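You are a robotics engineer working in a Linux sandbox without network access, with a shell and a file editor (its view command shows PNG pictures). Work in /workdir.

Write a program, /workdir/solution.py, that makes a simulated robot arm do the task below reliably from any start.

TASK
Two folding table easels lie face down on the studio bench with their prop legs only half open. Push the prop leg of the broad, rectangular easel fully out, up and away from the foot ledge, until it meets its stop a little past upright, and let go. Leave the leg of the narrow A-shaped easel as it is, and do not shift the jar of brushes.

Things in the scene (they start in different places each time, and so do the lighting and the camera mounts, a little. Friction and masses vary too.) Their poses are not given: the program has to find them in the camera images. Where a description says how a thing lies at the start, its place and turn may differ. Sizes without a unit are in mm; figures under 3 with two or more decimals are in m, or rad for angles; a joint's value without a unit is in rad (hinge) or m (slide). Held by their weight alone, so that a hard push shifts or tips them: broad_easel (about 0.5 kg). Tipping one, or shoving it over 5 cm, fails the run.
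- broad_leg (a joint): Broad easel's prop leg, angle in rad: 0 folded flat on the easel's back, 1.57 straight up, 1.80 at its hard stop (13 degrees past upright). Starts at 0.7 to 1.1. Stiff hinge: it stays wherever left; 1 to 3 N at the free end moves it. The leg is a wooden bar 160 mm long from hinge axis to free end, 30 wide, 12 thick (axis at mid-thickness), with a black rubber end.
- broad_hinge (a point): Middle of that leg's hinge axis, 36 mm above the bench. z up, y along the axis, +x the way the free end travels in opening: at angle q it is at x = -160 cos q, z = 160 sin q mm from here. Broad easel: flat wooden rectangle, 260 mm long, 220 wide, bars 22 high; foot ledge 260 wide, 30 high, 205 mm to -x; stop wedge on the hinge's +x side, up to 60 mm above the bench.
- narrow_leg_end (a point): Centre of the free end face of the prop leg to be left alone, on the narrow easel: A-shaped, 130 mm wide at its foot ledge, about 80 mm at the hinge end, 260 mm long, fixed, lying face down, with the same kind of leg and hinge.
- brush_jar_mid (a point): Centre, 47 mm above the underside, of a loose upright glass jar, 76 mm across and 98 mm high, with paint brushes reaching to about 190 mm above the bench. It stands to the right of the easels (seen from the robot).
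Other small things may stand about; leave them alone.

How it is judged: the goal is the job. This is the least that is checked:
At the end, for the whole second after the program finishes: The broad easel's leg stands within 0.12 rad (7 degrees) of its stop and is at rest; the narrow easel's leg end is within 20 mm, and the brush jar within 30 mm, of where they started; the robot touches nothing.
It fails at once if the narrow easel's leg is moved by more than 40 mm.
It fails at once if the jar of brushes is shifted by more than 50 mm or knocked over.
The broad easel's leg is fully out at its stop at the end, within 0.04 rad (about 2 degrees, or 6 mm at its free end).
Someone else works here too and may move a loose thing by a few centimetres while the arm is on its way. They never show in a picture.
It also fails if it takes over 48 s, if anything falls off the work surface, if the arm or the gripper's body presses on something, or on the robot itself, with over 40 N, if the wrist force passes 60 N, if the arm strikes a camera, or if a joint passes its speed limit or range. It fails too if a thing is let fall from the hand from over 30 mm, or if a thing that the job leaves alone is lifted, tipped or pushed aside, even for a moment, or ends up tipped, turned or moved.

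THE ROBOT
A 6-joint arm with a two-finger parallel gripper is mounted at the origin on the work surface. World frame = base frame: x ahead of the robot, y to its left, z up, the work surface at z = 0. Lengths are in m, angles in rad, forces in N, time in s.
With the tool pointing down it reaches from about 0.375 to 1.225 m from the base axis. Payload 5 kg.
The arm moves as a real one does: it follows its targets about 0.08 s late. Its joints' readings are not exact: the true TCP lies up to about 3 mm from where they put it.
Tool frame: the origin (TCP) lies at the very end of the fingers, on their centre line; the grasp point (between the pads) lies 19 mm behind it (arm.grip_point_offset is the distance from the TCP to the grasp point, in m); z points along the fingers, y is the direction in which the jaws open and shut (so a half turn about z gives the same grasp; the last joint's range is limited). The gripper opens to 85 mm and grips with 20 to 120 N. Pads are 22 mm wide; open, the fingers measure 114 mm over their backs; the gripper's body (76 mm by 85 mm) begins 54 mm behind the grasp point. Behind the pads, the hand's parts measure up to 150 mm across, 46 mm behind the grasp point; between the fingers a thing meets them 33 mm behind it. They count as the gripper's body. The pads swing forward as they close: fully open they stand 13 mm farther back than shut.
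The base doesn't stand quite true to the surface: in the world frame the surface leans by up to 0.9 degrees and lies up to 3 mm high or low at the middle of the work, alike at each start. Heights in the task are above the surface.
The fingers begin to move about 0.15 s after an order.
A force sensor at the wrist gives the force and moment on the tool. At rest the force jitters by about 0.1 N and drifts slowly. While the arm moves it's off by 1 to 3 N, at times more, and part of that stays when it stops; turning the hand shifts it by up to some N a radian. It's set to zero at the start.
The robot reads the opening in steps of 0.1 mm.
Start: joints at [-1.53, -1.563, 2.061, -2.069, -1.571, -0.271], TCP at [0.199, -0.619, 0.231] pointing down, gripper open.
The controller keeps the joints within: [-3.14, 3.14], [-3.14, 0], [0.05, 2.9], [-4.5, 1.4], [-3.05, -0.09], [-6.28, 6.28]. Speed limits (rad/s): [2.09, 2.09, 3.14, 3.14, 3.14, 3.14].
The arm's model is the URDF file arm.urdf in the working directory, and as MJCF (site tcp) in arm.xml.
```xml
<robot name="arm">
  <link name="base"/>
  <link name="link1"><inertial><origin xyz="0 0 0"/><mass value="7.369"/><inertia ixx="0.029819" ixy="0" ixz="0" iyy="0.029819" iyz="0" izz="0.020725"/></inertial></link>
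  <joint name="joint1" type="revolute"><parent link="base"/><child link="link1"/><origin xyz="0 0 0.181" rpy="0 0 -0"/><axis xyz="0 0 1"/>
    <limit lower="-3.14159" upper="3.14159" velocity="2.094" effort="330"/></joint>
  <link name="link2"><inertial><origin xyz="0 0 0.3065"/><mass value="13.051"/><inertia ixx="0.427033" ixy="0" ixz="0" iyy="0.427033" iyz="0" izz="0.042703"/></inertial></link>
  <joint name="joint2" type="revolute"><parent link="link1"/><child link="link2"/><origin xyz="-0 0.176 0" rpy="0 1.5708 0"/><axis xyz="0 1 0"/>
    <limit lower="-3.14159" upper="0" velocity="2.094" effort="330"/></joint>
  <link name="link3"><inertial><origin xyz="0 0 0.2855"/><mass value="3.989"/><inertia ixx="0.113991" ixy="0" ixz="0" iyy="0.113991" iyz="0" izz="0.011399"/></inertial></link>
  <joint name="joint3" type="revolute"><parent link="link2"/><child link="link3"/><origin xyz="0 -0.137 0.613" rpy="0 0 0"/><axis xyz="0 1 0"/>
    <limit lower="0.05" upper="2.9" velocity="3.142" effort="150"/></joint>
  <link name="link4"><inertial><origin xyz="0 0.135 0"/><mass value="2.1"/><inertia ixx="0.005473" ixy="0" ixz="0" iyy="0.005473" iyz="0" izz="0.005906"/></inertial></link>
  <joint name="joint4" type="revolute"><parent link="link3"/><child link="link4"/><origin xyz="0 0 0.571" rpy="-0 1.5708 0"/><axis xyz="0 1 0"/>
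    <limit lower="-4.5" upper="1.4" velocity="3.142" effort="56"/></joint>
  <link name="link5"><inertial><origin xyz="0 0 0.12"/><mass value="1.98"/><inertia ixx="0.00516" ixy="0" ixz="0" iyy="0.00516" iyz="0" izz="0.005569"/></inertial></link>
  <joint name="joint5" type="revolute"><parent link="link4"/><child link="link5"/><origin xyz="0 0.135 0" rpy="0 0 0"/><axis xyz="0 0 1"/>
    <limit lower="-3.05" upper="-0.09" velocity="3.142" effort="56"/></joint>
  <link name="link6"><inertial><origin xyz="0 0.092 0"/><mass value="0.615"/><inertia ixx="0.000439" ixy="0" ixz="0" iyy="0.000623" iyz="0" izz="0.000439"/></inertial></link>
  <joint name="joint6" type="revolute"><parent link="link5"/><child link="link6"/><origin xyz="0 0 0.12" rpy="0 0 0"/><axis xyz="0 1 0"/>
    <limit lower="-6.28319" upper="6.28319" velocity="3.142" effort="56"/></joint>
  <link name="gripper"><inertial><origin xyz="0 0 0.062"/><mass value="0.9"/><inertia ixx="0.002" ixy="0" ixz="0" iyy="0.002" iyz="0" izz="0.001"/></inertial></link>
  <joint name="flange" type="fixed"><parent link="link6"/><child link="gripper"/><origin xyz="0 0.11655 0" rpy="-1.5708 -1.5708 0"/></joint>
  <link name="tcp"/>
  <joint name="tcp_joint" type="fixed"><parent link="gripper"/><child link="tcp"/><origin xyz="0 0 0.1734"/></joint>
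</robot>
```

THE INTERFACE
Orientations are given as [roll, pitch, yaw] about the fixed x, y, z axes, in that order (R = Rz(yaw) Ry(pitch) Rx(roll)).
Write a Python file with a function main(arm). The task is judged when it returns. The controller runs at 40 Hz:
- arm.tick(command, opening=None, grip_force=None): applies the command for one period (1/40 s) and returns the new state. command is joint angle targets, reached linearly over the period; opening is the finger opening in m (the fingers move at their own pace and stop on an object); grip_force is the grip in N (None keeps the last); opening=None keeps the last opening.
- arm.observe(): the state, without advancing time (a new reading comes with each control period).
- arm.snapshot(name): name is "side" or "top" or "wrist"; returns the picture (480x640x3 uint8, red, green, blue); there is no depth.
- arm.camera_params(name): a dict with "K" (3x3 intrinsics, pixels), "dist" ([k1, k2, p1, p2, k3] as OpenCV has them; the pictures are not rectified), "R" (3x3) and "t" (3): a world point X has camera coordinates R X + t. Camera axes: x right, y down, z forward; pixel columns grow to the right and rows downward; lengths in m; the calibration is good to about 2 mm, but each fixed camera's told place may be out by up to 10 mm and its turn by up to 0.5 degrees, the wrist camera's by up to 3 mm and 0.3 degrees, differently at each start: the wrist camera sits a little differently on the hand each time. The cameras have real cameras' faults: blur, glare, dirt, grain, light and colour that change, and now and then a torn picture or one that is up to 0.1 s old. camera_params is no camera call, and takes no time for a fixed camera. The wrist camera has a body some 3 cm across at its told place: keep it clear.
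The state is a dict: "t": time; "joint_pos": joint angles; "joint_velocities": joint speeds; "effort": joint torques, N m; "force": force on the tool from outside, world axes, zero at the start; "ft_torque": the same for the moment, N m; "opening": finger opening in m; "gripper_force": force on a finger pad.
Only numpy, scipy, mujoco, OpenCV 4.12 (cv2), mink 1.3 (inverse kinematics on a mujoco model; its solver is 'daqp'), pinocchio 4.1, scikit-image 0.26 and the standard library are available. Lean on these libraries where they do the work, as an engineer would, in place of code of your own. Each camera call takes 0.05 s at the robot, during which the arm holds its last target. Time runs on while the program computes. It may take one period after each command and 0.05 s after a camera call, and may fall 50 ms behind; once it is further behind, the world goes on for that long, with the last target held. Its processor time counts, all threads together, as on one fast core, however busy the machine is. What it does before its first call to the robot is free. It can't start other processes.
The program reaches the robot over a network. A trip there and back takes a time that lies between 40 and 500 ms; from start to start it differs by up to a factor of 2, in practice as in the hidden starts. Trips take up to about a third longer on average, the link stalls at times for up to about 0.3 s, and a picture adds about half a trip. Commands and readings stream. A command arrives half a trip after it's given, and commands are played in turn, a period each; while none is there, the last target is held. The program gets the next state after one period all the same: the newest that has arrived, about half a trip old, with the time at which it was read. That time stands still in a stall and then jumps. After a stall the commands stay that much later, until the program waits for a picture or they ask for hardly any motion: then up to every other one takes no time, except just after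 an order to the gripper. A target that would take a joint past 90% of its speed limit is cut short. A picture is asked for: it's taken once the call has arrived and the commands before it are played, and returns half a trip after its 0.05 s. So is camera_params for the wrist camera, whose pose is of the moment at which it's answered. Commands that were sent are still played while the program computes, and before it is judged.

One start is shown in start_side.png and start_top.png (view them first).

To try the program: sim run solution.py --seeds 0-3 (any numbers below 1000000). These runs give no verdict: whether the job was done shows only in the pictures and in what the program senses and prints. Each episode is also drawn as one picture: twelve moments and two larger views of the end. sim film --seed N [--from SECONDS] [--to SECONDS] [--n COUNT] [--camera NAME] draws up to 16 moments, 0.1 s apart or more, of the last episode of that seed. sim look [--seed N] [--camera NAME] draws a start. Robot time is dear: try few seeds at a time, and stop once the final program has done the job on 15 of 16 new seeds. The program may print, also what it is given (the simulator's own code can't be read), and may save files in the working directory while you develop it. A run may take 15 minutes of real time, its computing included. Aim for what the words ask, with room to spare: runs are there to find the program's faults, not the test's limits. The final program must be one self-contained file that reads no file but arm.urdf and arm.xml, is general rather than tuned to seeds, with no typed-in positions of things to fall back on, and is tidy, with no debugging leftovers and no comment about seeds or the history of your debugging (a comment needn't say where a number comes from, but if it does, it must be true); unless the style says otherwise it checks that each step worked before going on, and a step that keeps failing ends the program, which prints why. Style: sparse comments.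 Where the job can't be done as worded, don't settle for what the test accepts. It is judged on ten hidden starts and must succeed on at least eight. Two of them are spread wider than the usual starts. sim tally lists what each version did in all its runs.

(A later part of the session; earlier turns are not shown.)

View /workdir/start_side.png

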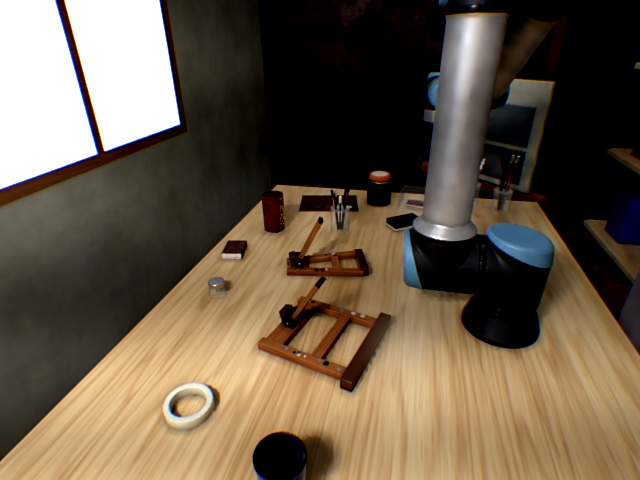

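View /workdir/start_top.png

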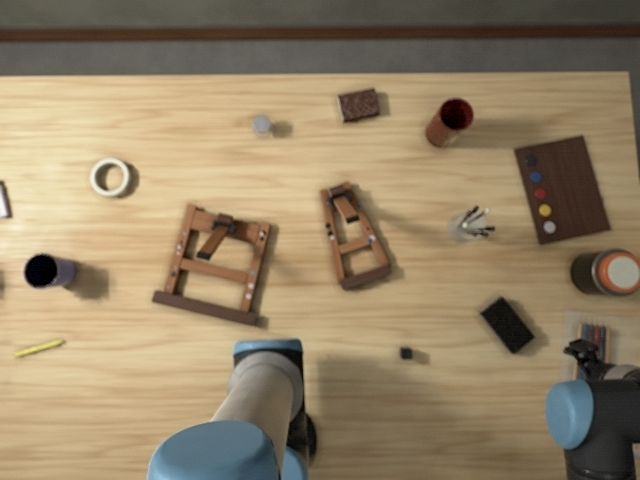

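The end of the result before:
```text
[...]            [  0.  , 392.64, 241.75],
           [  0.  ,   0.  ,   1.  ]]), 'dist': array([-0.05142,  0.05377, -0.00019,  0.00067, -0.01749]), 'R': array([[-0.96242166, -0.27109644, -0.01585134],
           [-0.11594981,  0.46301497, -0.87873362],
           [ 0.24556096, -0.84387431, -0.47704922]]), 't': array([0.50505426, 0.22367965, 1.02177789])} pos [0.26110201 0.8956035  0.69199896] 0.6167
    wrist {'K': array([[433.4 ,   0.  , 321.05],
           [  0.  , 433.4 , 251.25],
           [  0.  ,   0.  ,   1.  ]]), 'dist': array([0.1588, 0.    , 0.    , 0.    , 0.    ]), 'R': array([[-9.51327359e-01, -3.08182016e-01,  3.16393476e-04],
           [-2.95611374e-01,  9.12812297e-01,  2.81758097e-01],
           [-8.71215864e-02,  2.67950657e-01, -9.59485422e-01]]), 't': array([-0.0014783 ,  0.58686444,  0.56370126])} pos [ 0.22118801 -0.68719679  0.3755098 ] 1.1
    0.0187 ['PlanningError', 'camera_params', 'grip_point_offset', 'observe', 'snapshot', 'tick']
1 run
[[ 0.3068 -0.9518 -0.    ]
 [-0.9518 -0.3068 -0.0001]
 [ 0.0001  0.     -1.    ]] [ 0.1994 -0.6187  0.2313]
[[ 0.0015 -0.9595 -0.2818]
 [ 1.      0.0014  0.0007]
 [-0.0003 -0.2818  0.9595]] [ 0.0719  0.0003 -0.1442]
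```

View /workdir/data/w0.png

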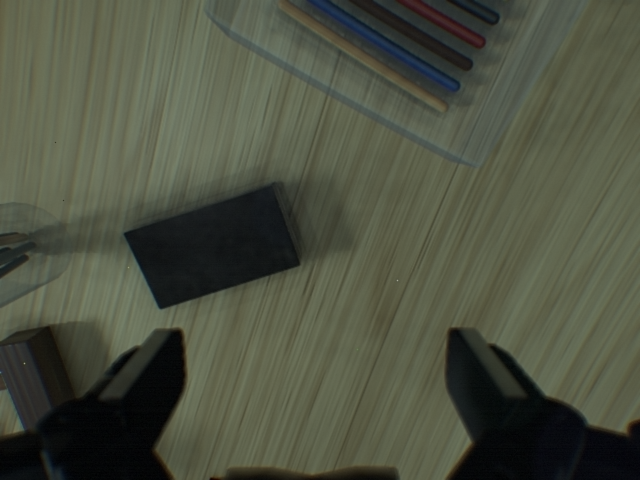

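```bash
cd /workdir; python -c "
import numpy as np,pickle,cv2
o=pickle.load(open('data/p0.pkl','rb'));im,p=o['top']
xs=np.arange(0.9,0.25,-0.001);ys=np.arange(0.45,-0.6,-0.001)
X,Y=np.meshgrid(xs,ys,indexing='ij');P=np.stack([X,Y,0*X+0.022],-1)@p['R'].T+p['t'];uv=P@p['K'].T;uv=(uv[...,:2]/uv[...,2:]).astype('f4')
cv2.imwrite('m.png',cv2.remap(im,uv[...,0],uv[...,1],cv2.INTER_CUBIC)[...,::-1])
"
```

View /workdir/m.png

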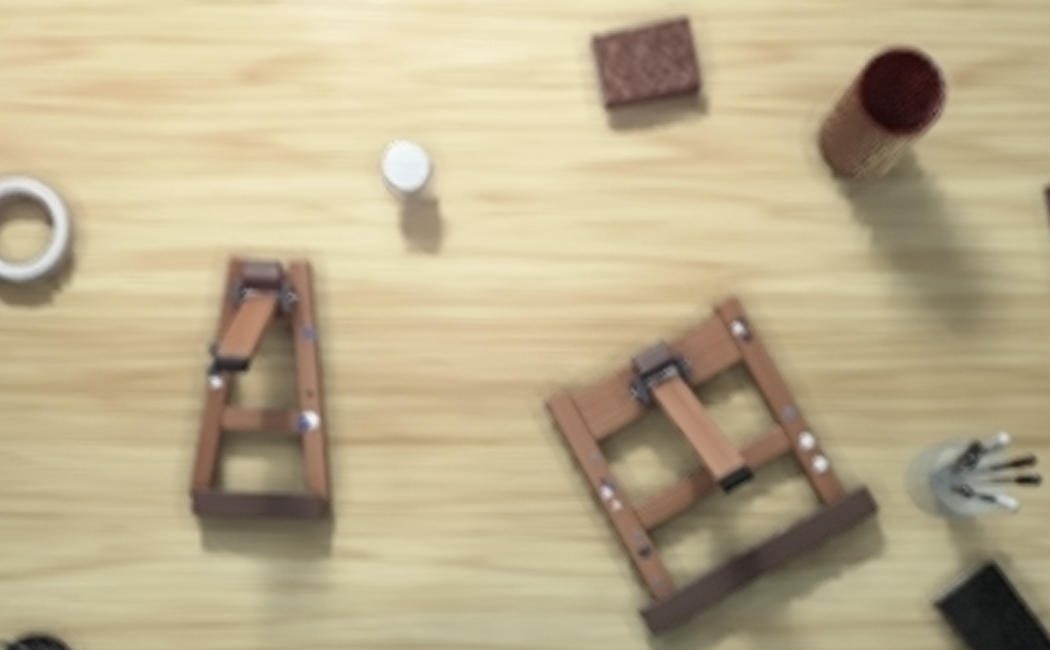

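```bash
cd /workdir; cat > base.py <<'E'
import cv2, mink, mujoco, numpy as np, pickle, time
from scipy.spatial.transform import Rotation
DT=0.025
def rz(a): return Rotation.from_euler('z',a).as_matrix()
def ry(a): return Rotation.from_euler('y',a).as_matrix()
def rx(a): return Rotation.from_euler('x',a).as_matrix()
DOWN=np.diag([1.,-1,-1])
class Kin:
    def __init__(s):
        s.m=mujoco.MjModel.from_xml_path('arm.xml'); s.c=mink.Configuration(s.m)
        s.task=mink.FrameTask('tcp','site',1.0,0.3); s.lim=[mink.ConfigurationLimit(s.m)]
    def fk(s,q):
        s.c.update(np.array(q)); T=s.c.get_transform_frame_to_world('tcp','site'); return T.translation(),T.rotation().as_matrix()
    def ik(s,p,R,q):
        s.c.update(np.array(q)); s.task.set_target(mink.SE3.from_rotation_and_translation(mink.SO3.from_matrix(R),p))
        for i in range(60):
            v=mink.solve_ik(s.c,[s.task],1.0,'daqp',1e-6,limits=s.lim)
            s.c.integrate_inplace(v/max(1,np.abs(v).max()/0.3),1.0)
            if np.abs(v).max()<1e-4: break
        return s.c.q.copy()
def project(P,c):
    X=P@c['R'].T+c['t']; x,y=X[...,0]/X[...,2],X[...,1]/X[...,2]; r=x*x+y*y
    k1,k2,p1,p2,k3=c['dist']; f=1+r*(k1+r*(k2+r*k3)); K=c['K']
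    return np.stack([K[0,0]*(x*f+2*p1*x*y+p2*(r+2*x*x))+K[0,2],K[1,1]*(y*f+p1*(r+2*y*y)+2*p2*x*y)+K[1,2]],-1)
def coarse(im,c):
    h=0.004; xs=np.arange(0.1,1.05,h); ys=np.arange(-0.7,0.7,h)
    X,Y=np.meshgrid(xs,ys,indexing='ij'); uv=project(np.stack([X,Y,0*X+.022],-1),c).astype('f4')
    g=cv2.GaussianBlur(im[...,1],(0,0),0.8)
    g=cv2.remap(g,uv[...,0],uv[...,1],cv2.INTER_LINEAR,borderMode=cv2.BORDER_REPLICATE)
    d=np.clip(1-g/(cv2.medianBlur(g,61)+1.0),-.1,.45).astype('f4')
    a=np.arange(-45,46)*h; A,B=np.meshgrid(a,a,indexing='ij'); out=[]
    for yaw in np.radians(np.arange(-180,180,4)):
        u=A*np.cos(yaw)+B*np.sin(yaw)-.09; v=np.abs(-A*np.sin(yaw)+B*np.cos(yaw))
        m=((u>-.217)&(u<.04)&(v>.086)&(v<.11))|((abs(u+.205)<.012)&(v<.13))|((u>-.025)&(u<.025)&(v<.1))|((abs(u+.113)<.012)&(v<.1))
        near=cv2.dilate(m.astype('u1'),np.ones((11,11)))>0
        T=(m/m.sum()-(near&~m)/(near&~m).sum()).astype('f4')
        r=cv2.matchTemplate(d,T,cv2.TM_CCORR); i,j=np.unravel_index(r.argmax(),r.shape)
        out.append((r[i,j],xs[i+45]+.09*np.cos(yaw),ys[j+45]+.09*np.sin(yaw),yaw))
    return sorted(out)[::-1]
E
cat > p1body.py <<'E'
def main(arm):
    k=Kin(); q=np.array(arm.observe()['joint_pos']); log=[]
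    def shot(n):
        im=arm.snapshot(n); p=arm.camera_params(n); log.append((n,im,p,arm.observe())); return im,p
    def go(p,R,op=None):
        nonlocal q
        q1=k.ik(p,R,q); n=int(max(0.8,np.abs(q1-q).max()*1.875/1.4)/DT)
        for i in range(1,n+1):
            s=i/n; arm.tick(q+(q1-q)*s**3*(10-15*s+6*s*s),op)
        q=q1
        for i in range(14): arm.tick(q)
        print(q.round(2),arm.observe()['force'].round(2),arm.observe()['ft_torque'].round(3))
    im,c=shot('top'); shot('side'); shot('wrist')
    r=coarse(im,c)[0]; print(r); _,x,y,yaw=r; H=np.array([x,y,.036]); Z=rz(yaw)
    p,R=k.fk(q); go(p+[0,0,.13],R)
    go(H+Z@[-.08,0,.30],Z@ry(-.28)@DOWN); shot('wrist'); shot('top')
    go(H+Z@[-.05,.10,.25],Z@rx(-.5)@ry(-.28)@DOWN); shot('wrist')
    go(H+Z@[-.05,-.10,.25],Z@rx(.5)@ry(-.28)@DOWN); shot('wrist')
    go(H+Z@[0.05,0,.25],Z@ry(.1)@DOWN); shot('wrist')
    go(H+Z@[-.15,0,.20],Z@ry(-.52)@DOWN,0.0); shot('wrist'); shot('top'); shot('side')
    pickle.dump((r,log),open('data/p1_%d_%d.pkl'%(x*1000,y*1000),'wb'))
E
cat base.py p1body.py > p1.py
python -c "
from base import *
o=pickle.load(open('data/p0.pkl','rb'));t=time.time();r=coarse(*o['top']);print(time.time()-t,np.round(r[:8],3))
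for s in range(1,13):
    r=coarse(cv2.imread(f'pics/look_{s}.png')[...,::-1].copy(),o['top'][1]);b=r[0];print(s,np.round(b,3),np.round([x for x in r if abs(x[3]-b[3])>.3][0],3))
"
```

```text
0.1711747646331787 [[ 0.224  0.511 -0.21   0.489]
 [ 0.219  0.508 -0.204  0.559]
 [ 0.208  0.514 -0.215  0.419]
 [ 0.197  0.501 -0.195  0.628]
 [ 0.196  0.313 -0.31  -2.653]
 [ 0.193  0.32  -0.32  -2.583]
 [ 0.191  0.31  -0.305 -2.723]
 [ 0.186  0.517 -0.221  0.349]]
1 [ 0.224  0.511 -0.21   0.489] [ 0.196  0.313 -0.31  -2.653]
2 [ 0.266  0.6    0.013 -0.838] [0.234 0.451 0.167 2.374]
3 [ 0.218  0.654 -0.322  0.07 ] [ 0.201  0.531 -0.222  1.676]
4 [0.234 0.642 0.202 0.07 ] [0.196 0.523 0.298 1.676]
5 [ 0.237  0.657 -0.123 -0.349] [ 0.211  0.457 -0.059  2.862]
6 [ 0.23   0.604  0.177 -0.209] [0.225 0.392 0.223 2.932]
7 [ 0.257  0.685 -0.169 -0.14 ] [ 0.199  0.585 -0.046  1.466]
8 [0.224 0.584 0.263 0.209] [ 0.199  0.376  0.217 -2.932]
9 [ 0.211  0.622 -0.054  0.07 ] [ 0.188  0.414 -0.07  -3.072]
10 [ 0.25   0.696  0.109 -0.209] [0.203 0.484 0.155 2.932]
11 [ 0.196  0.628  0.196 -0.559] [0.12  0.589 0.346 1.047]
12 [ 0.207  0.522 -0.114 -0.07 ] [ 0.198  0.302 -0.108 -3.142]
```

```bash
cd /workdir; sim run p1.py --seeds 1-2;  sim run p1.py --seeds 11; ls data; python -c "
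import pickle,glob,cv2,numpy as np
for i,f in enumerate(sorted(glob.glob('data/p1_*'))):
    r,l=pickle.load(open(f,'rb'));ims=[x[1][...,::-1] for x in l[3:]];ims.append(ims[0]*0)
    cv2.imwrite(f'm{i}.png',np.vstack([np.hstack(ims[i:i+3]) for i in range(0,9,3)]))"
```

View /workdir/m0.png

View /workdir/m1.png

View /workdir/m2.png

```text
seed 1: ran (14.57 s, 0.34 s of it while the program computed)
  peaks (forces smoothed over 0.04 s; joint_speed as a share of its limit): {'wrist_N': 6.58, 'joint_speed': 0.63}
  printed:
    (np.float32(0.22372913), np.float64(0.5114652833573037), np.float64(-0.2097475593492694), np.float64(0.4886921905584123))
    [-1.53 -1.65  1.9  -1.82 -1.57 -0.27] [-0.06  0.16 -0.24] [ 0.008 -0.002  0.002]
    [-1.04 -1.98  2.21 -1.81 -1.29 -1.52] [-0.17  0.86  0.12] [-0.271  0.488  0.019]
    [-0.85 -2.31  2.6  -2.41 -1.4  -1.37] [-0.13  1.04 -0.08] [0.545 0.941 0.026]
    [-1.01 -1.51  1.88 -1.46 -1.26 -1.5 ] [-0.1   0.77  0.09] [-1.103  0.053  0.019]
    [-0.58 -1.69  2.06 -1.9  -1.66 -1.07] [ 0.23  1.13 -0.02] [ 0.087 -0.186  0.015]
    [-1.36 -1.98  2.41 -1.84 -1.07 -1.89] [-0.15  0.69  0.19] [-0.489  0.893  0.013]
seed 2: ran (14.72 s, 0.3 s of it while the program computed)
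  peaks (forces smoothed over 0.04 s; joint_speed as a share of its limit): {'wrist_N': 5.27, 'joint_speed': 0.67}
  printed:
    (np.float32(0.26016206), np.float64(0.612740582030479), np.float64(-0.0025192533413090357), np.float64(-0.767944870877505))
    [-1.53 -1.65  1.9  -1.82 -1.57 -0.27] [ 0.01 -0.13 -0.27] [ 0.004  0.004 -0.005]
    [-0.13 -1.87  2.19 -2.12 -1.74  0.62] [ 0.18 -0.11  0.08] [ 0.379  0.411 -0.003]
    [ 0.12 -1.46  1.88 -1.78 -2.1   0.87] [ 0.12  0.03 -0.06] [ 1.058 -0.269  0.002]
    [-0.72 -2.12  2.5  -2.29 -1.11  0.2 ] [ 0.09 -0.1   0.02] [-0.296  1.061 -0.004]
    [-0.35 -1.57  1.95 -1.85 -1.53  0.42] [ 0.22  0.1  -0.3 ] [-0.134 -0.181 -0.003]
    [ 0.07 -1.85  2.45 -2.55 -1.95  0.77] [0.27 0.03 0.18] [ 0.689  0.746 -0.004]
seed 1 drawn, picture: /workdir/pics/film_3_1.png
seed 2 drawn, picture: /workdir/pics/film_3_2.png
2 run
seed 11: ran (15.17 s, 0.28 s of it while the program computed)
  peaks (forces smoothed over 0.04 s; joint_speed as a share of its limit): {'wrist_N': 12.07, 'joint_speed': 0.67}
  printed:
    (np.float32(0.19964358), np.float64(0.6203243286540787), np.float64(0.20030726621901246), np.float64(-0.5585053606381855))
    [-1.53 -1.65  1.9  -1.82 -1.57 -0.27] [-0.01 -0.18 -0.03] [-0.001 -0.001 -0.006]
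    [ 0.22 -1.77  2.11 -2.12 -1.77  0.76] [-0.5   0.13  0.29] [0.343 0.498 0.014]
    [ 0.41 -1.37  1.76 -1.71 -2.08  0.97] [0.14 0.2  0.19] [ 1.094 -0.042 -0.003]
    [-0.28 -2.03  2.48 -2.46 -1.2   0.44] [-0.05 -0.2   0.02] [-0.508  0.983  0.006]
    [-0.02 -1.52  1.89 -1.86 -1.52  0.53] [ 0.54 -0.09 -0.13] [-0.1   -0.233 -0.007]
    [ 0.42 -1.72  2.35 -2.51 -2.    0.91] [-0.15  0.19  0.26] [0.523 0.863 0.002]
seed 11 drawn, picture: /workdir/pics/film_4_11.png
1 run
p0.pkl
p1_511_-209.pkl
p1_612_-2.pkl
p1_620_200.pkl
w0.png
```

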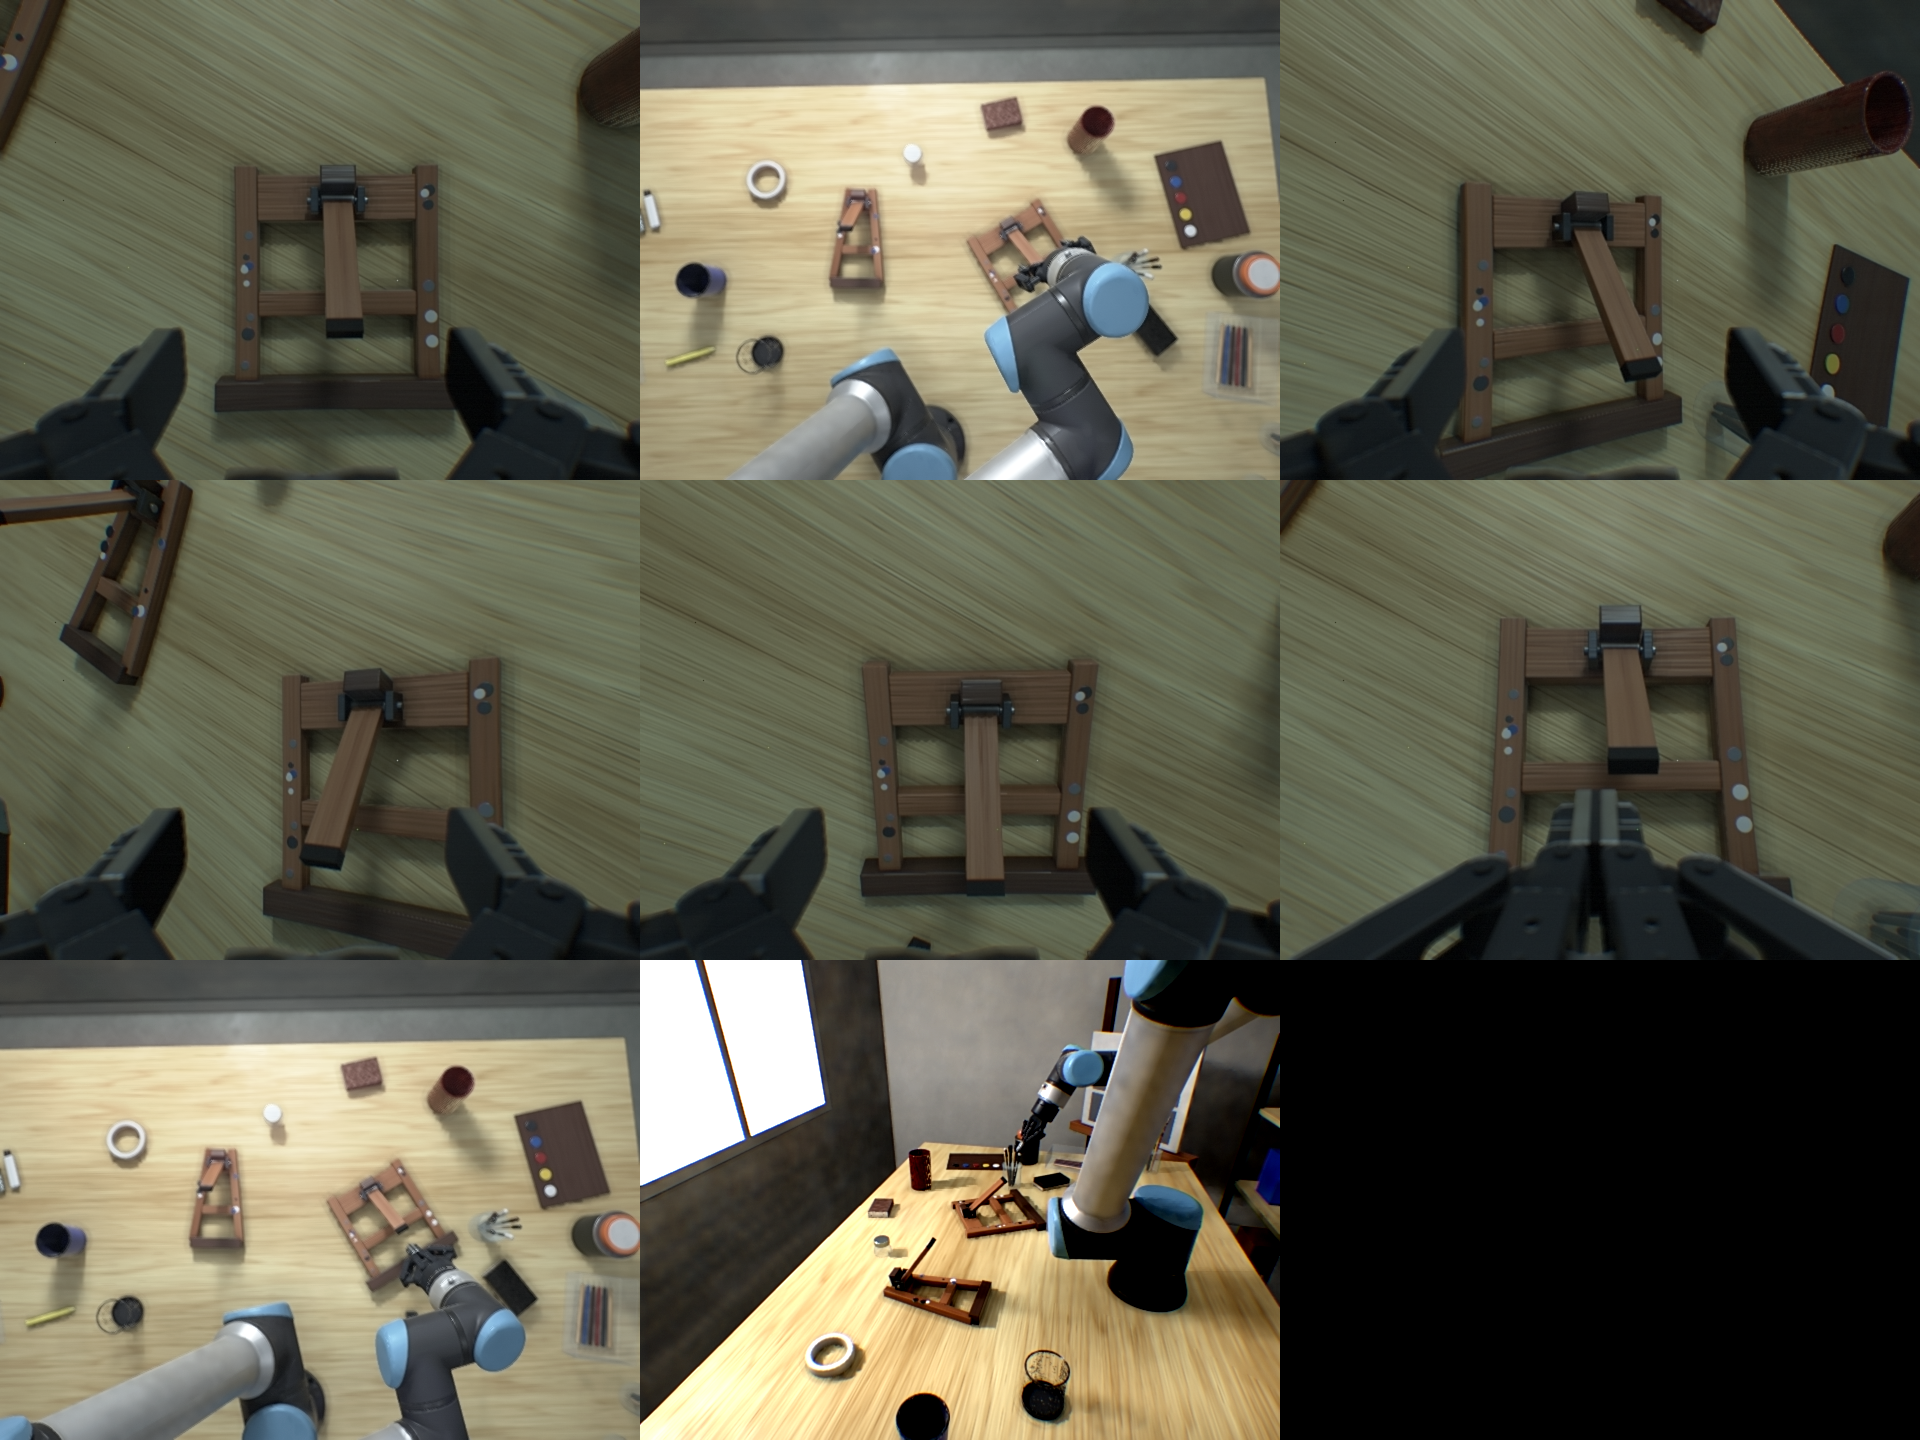

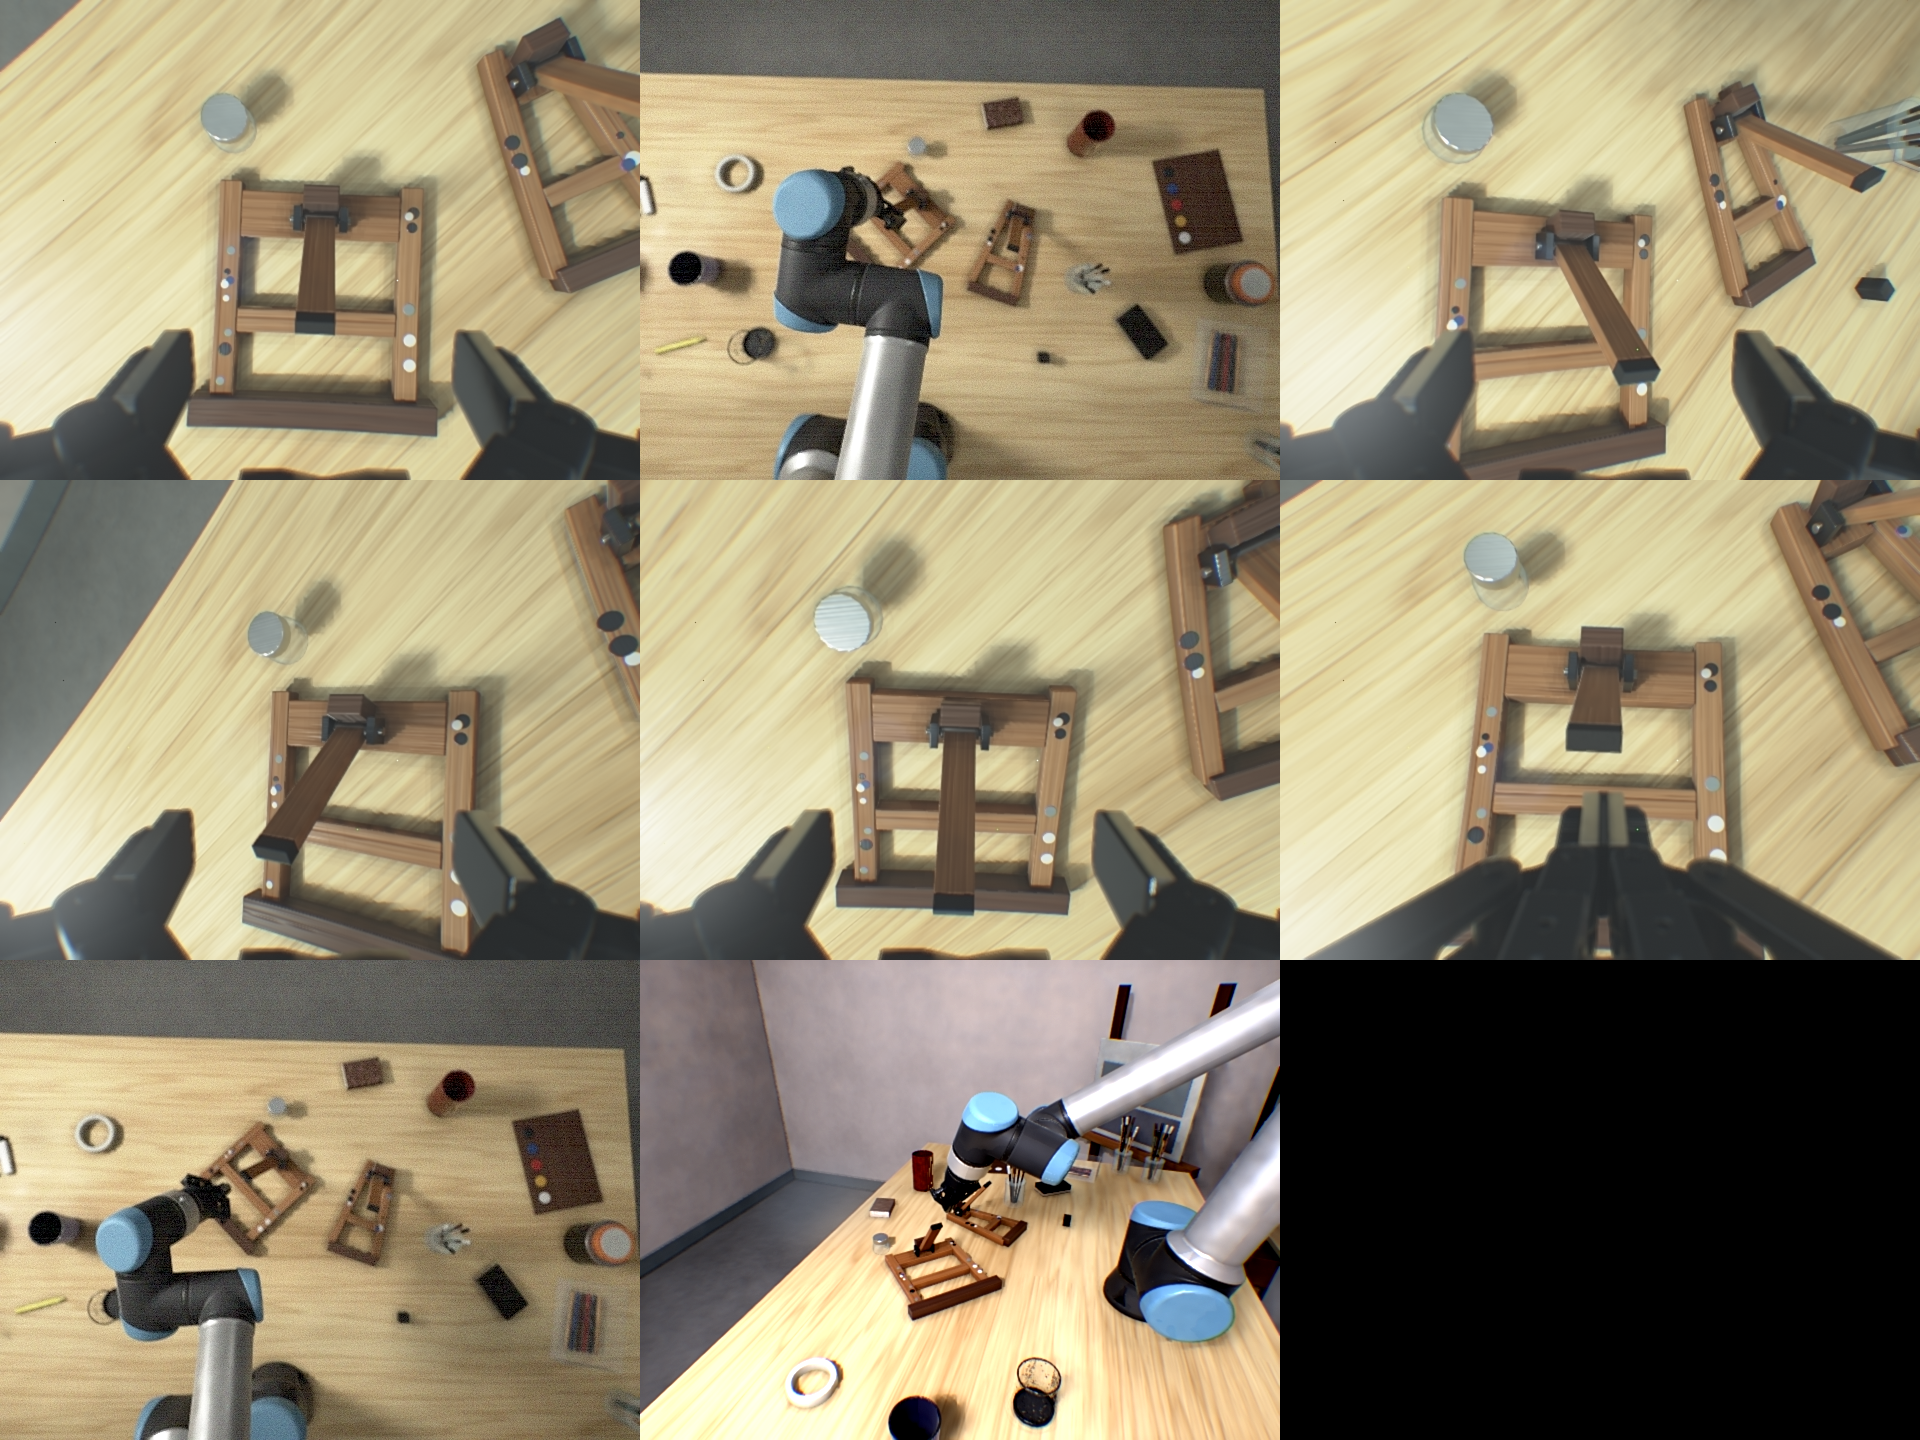

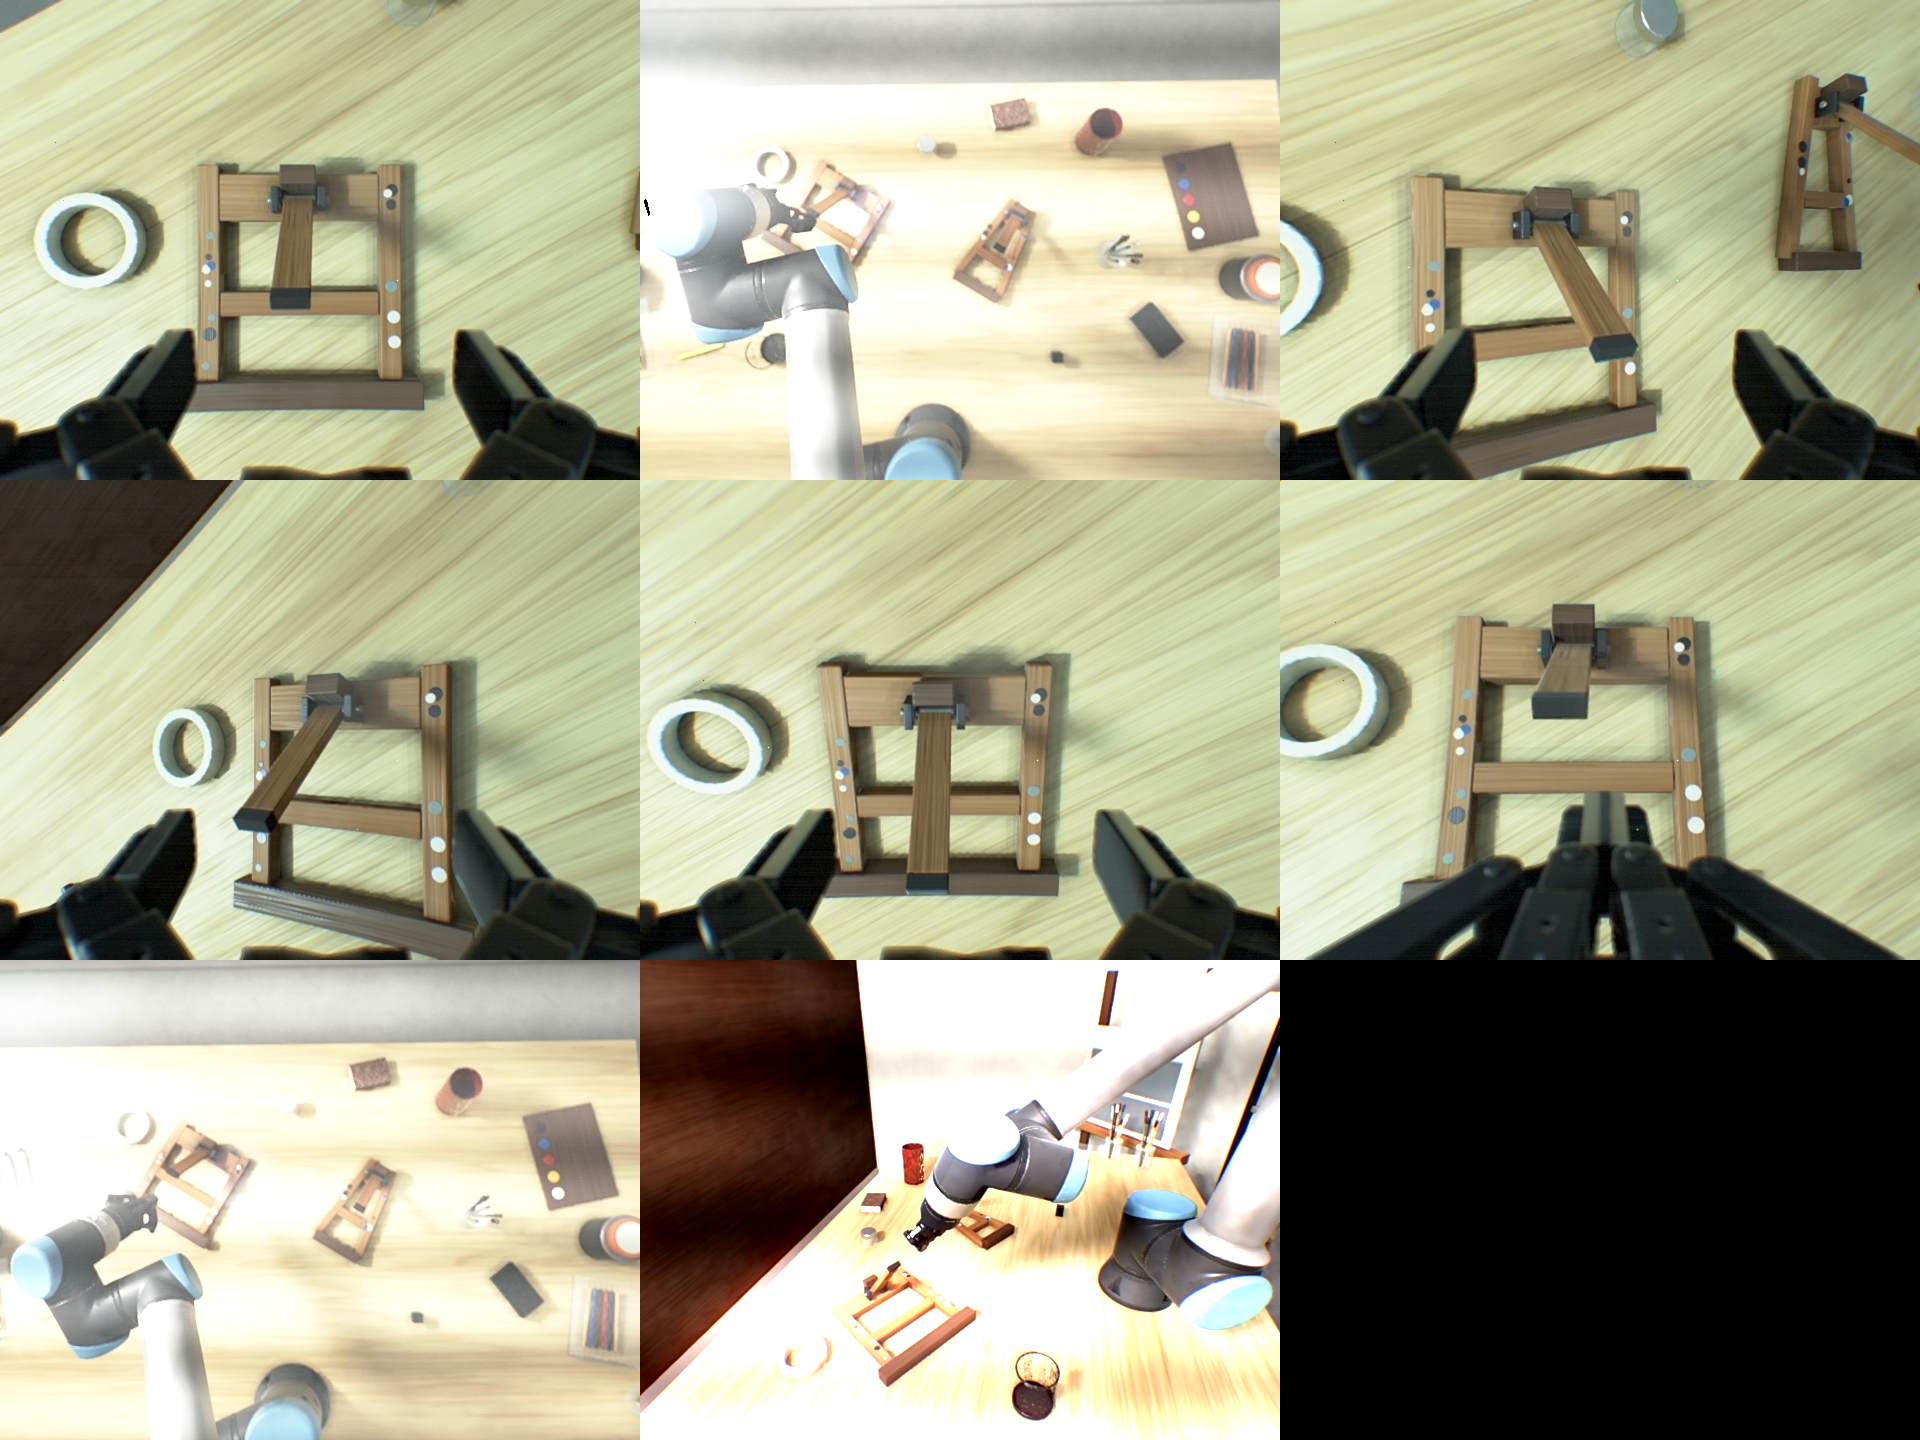

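```bash
cd /workdir; python -c "
from base import *
import glob
np.set_printoptions(precision=4,suppress=True)
k=Kin()
for i,f in enumerate(sorted(glob.glob('data/p1_*'))):
    r,l=pickle.load(open(f,'rb'))
    for n,im,p,s in l:
        if n=='wrist':
            pt,Rt=k.fk(s['joint_pos']);print(Rt.T@(-p['R'].T@p['t']-pt)*1000,np.degrees(Rotation.from_matrix(Rt.T@p['R'].T).as_euler('xyz')),p['K'][0],p['dist'][0])
a=cv2.imread('m2.png');b=cv2.imread('m1.png')
c=[a[160:460,1390:1690],a[640:940,200:500],b[180:480,1400:1700],b[600:900,1440:1740]]
c=[cv2.resize(x,None,fx=3,fy=3,interpolation=cv2.INTER_CUBIC) for x in c]
cv2.imwrite('m.png',np.vstack([np.hstack(c[:2]),np.hstack(c[2:])]))
"
```

View /workdir/m.png

```text
[  71.9119    0.275  -144.1597] [-16.3698   0.0157  89.9141] [433.4    0.   321.05] 0.1588
[  71.9097    0.2845 -144.1499] [-16.371    0.0159  89.9147] [433.4    0.   321.05] 0.1588
[  71.9183    0.286  -144.1666] [-16.3695   0.0173  89.9148] [433.4    0.   321.05] 0.1588
[  71.9125    0.2768 -144.1639] [-16.3712   0.0172  89.915 ] [433.4    0.   321.05] 0.1588
[  71.9097    0.2683 -144.1697] [-16.3708   0.0184  89.9134] [433.4    0.   321.05] 0.1588
[  71.9196    0.2812 -144.1629] [-16.3717   0.0172  89.9136] [433.4    0.   321.05] 0.1588
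[  71.9215    0.2844 -144.158 ] [-16.37     0.0167  89.9151] [433.4    0.   321.05] 0.1588
[  71.918     0.2877 -144.1608] [-16.3708   0.0147  89.9159] [433.4    0.   321.05] 0.1588
[  71.9227    0.2972 -144.1654] [-16.3702   0.0158  89.9157] [433.4    0.   321.05] 0.1588
[  71.9126    0.2838 -144.1562] [-16.3708   0.0162  89.9145] [433.4    0.   321.05] 0.1588
[  71.9115    0.2801 -144.1578] [-16.3702   0.0157  89.914 ] [433.4    0.   321.05] 0.1588
[  71.9167    0.2838 -144.1621] [-16.3699   0.0154  89.915 ] [433.4    0.   321.05] 0.1588
[  71.9073    0.2853 -144.1502] [-16.3716   0.016   89.9147] [433.4    0.   321.05] 0.1588
[  71.9156    0.2888 -144.1519] [-16.3708   0.0167  89.9149] [433.4    0.   321.05] 0.1588
[  71.9157    0.2993 -144.1699] [-16.37     0.0146  89.916 ] [433.4    0.   321.05] 0.1588
[  71.9155    0.2879 -144.16  ] [-16.3702   0.0158  89.9141] [433.4    0.   321.05] 0.1588
[  71.9001    0.2939 -144.1346] [-16.3725   0.0173  89.9153] [433.4    0.   321.05] 0.1588
[  71.9055    0.2927 -144.1593] [-16.3705   0.0158  89.9143] [433.4    0.   321.05] 0.1588
```

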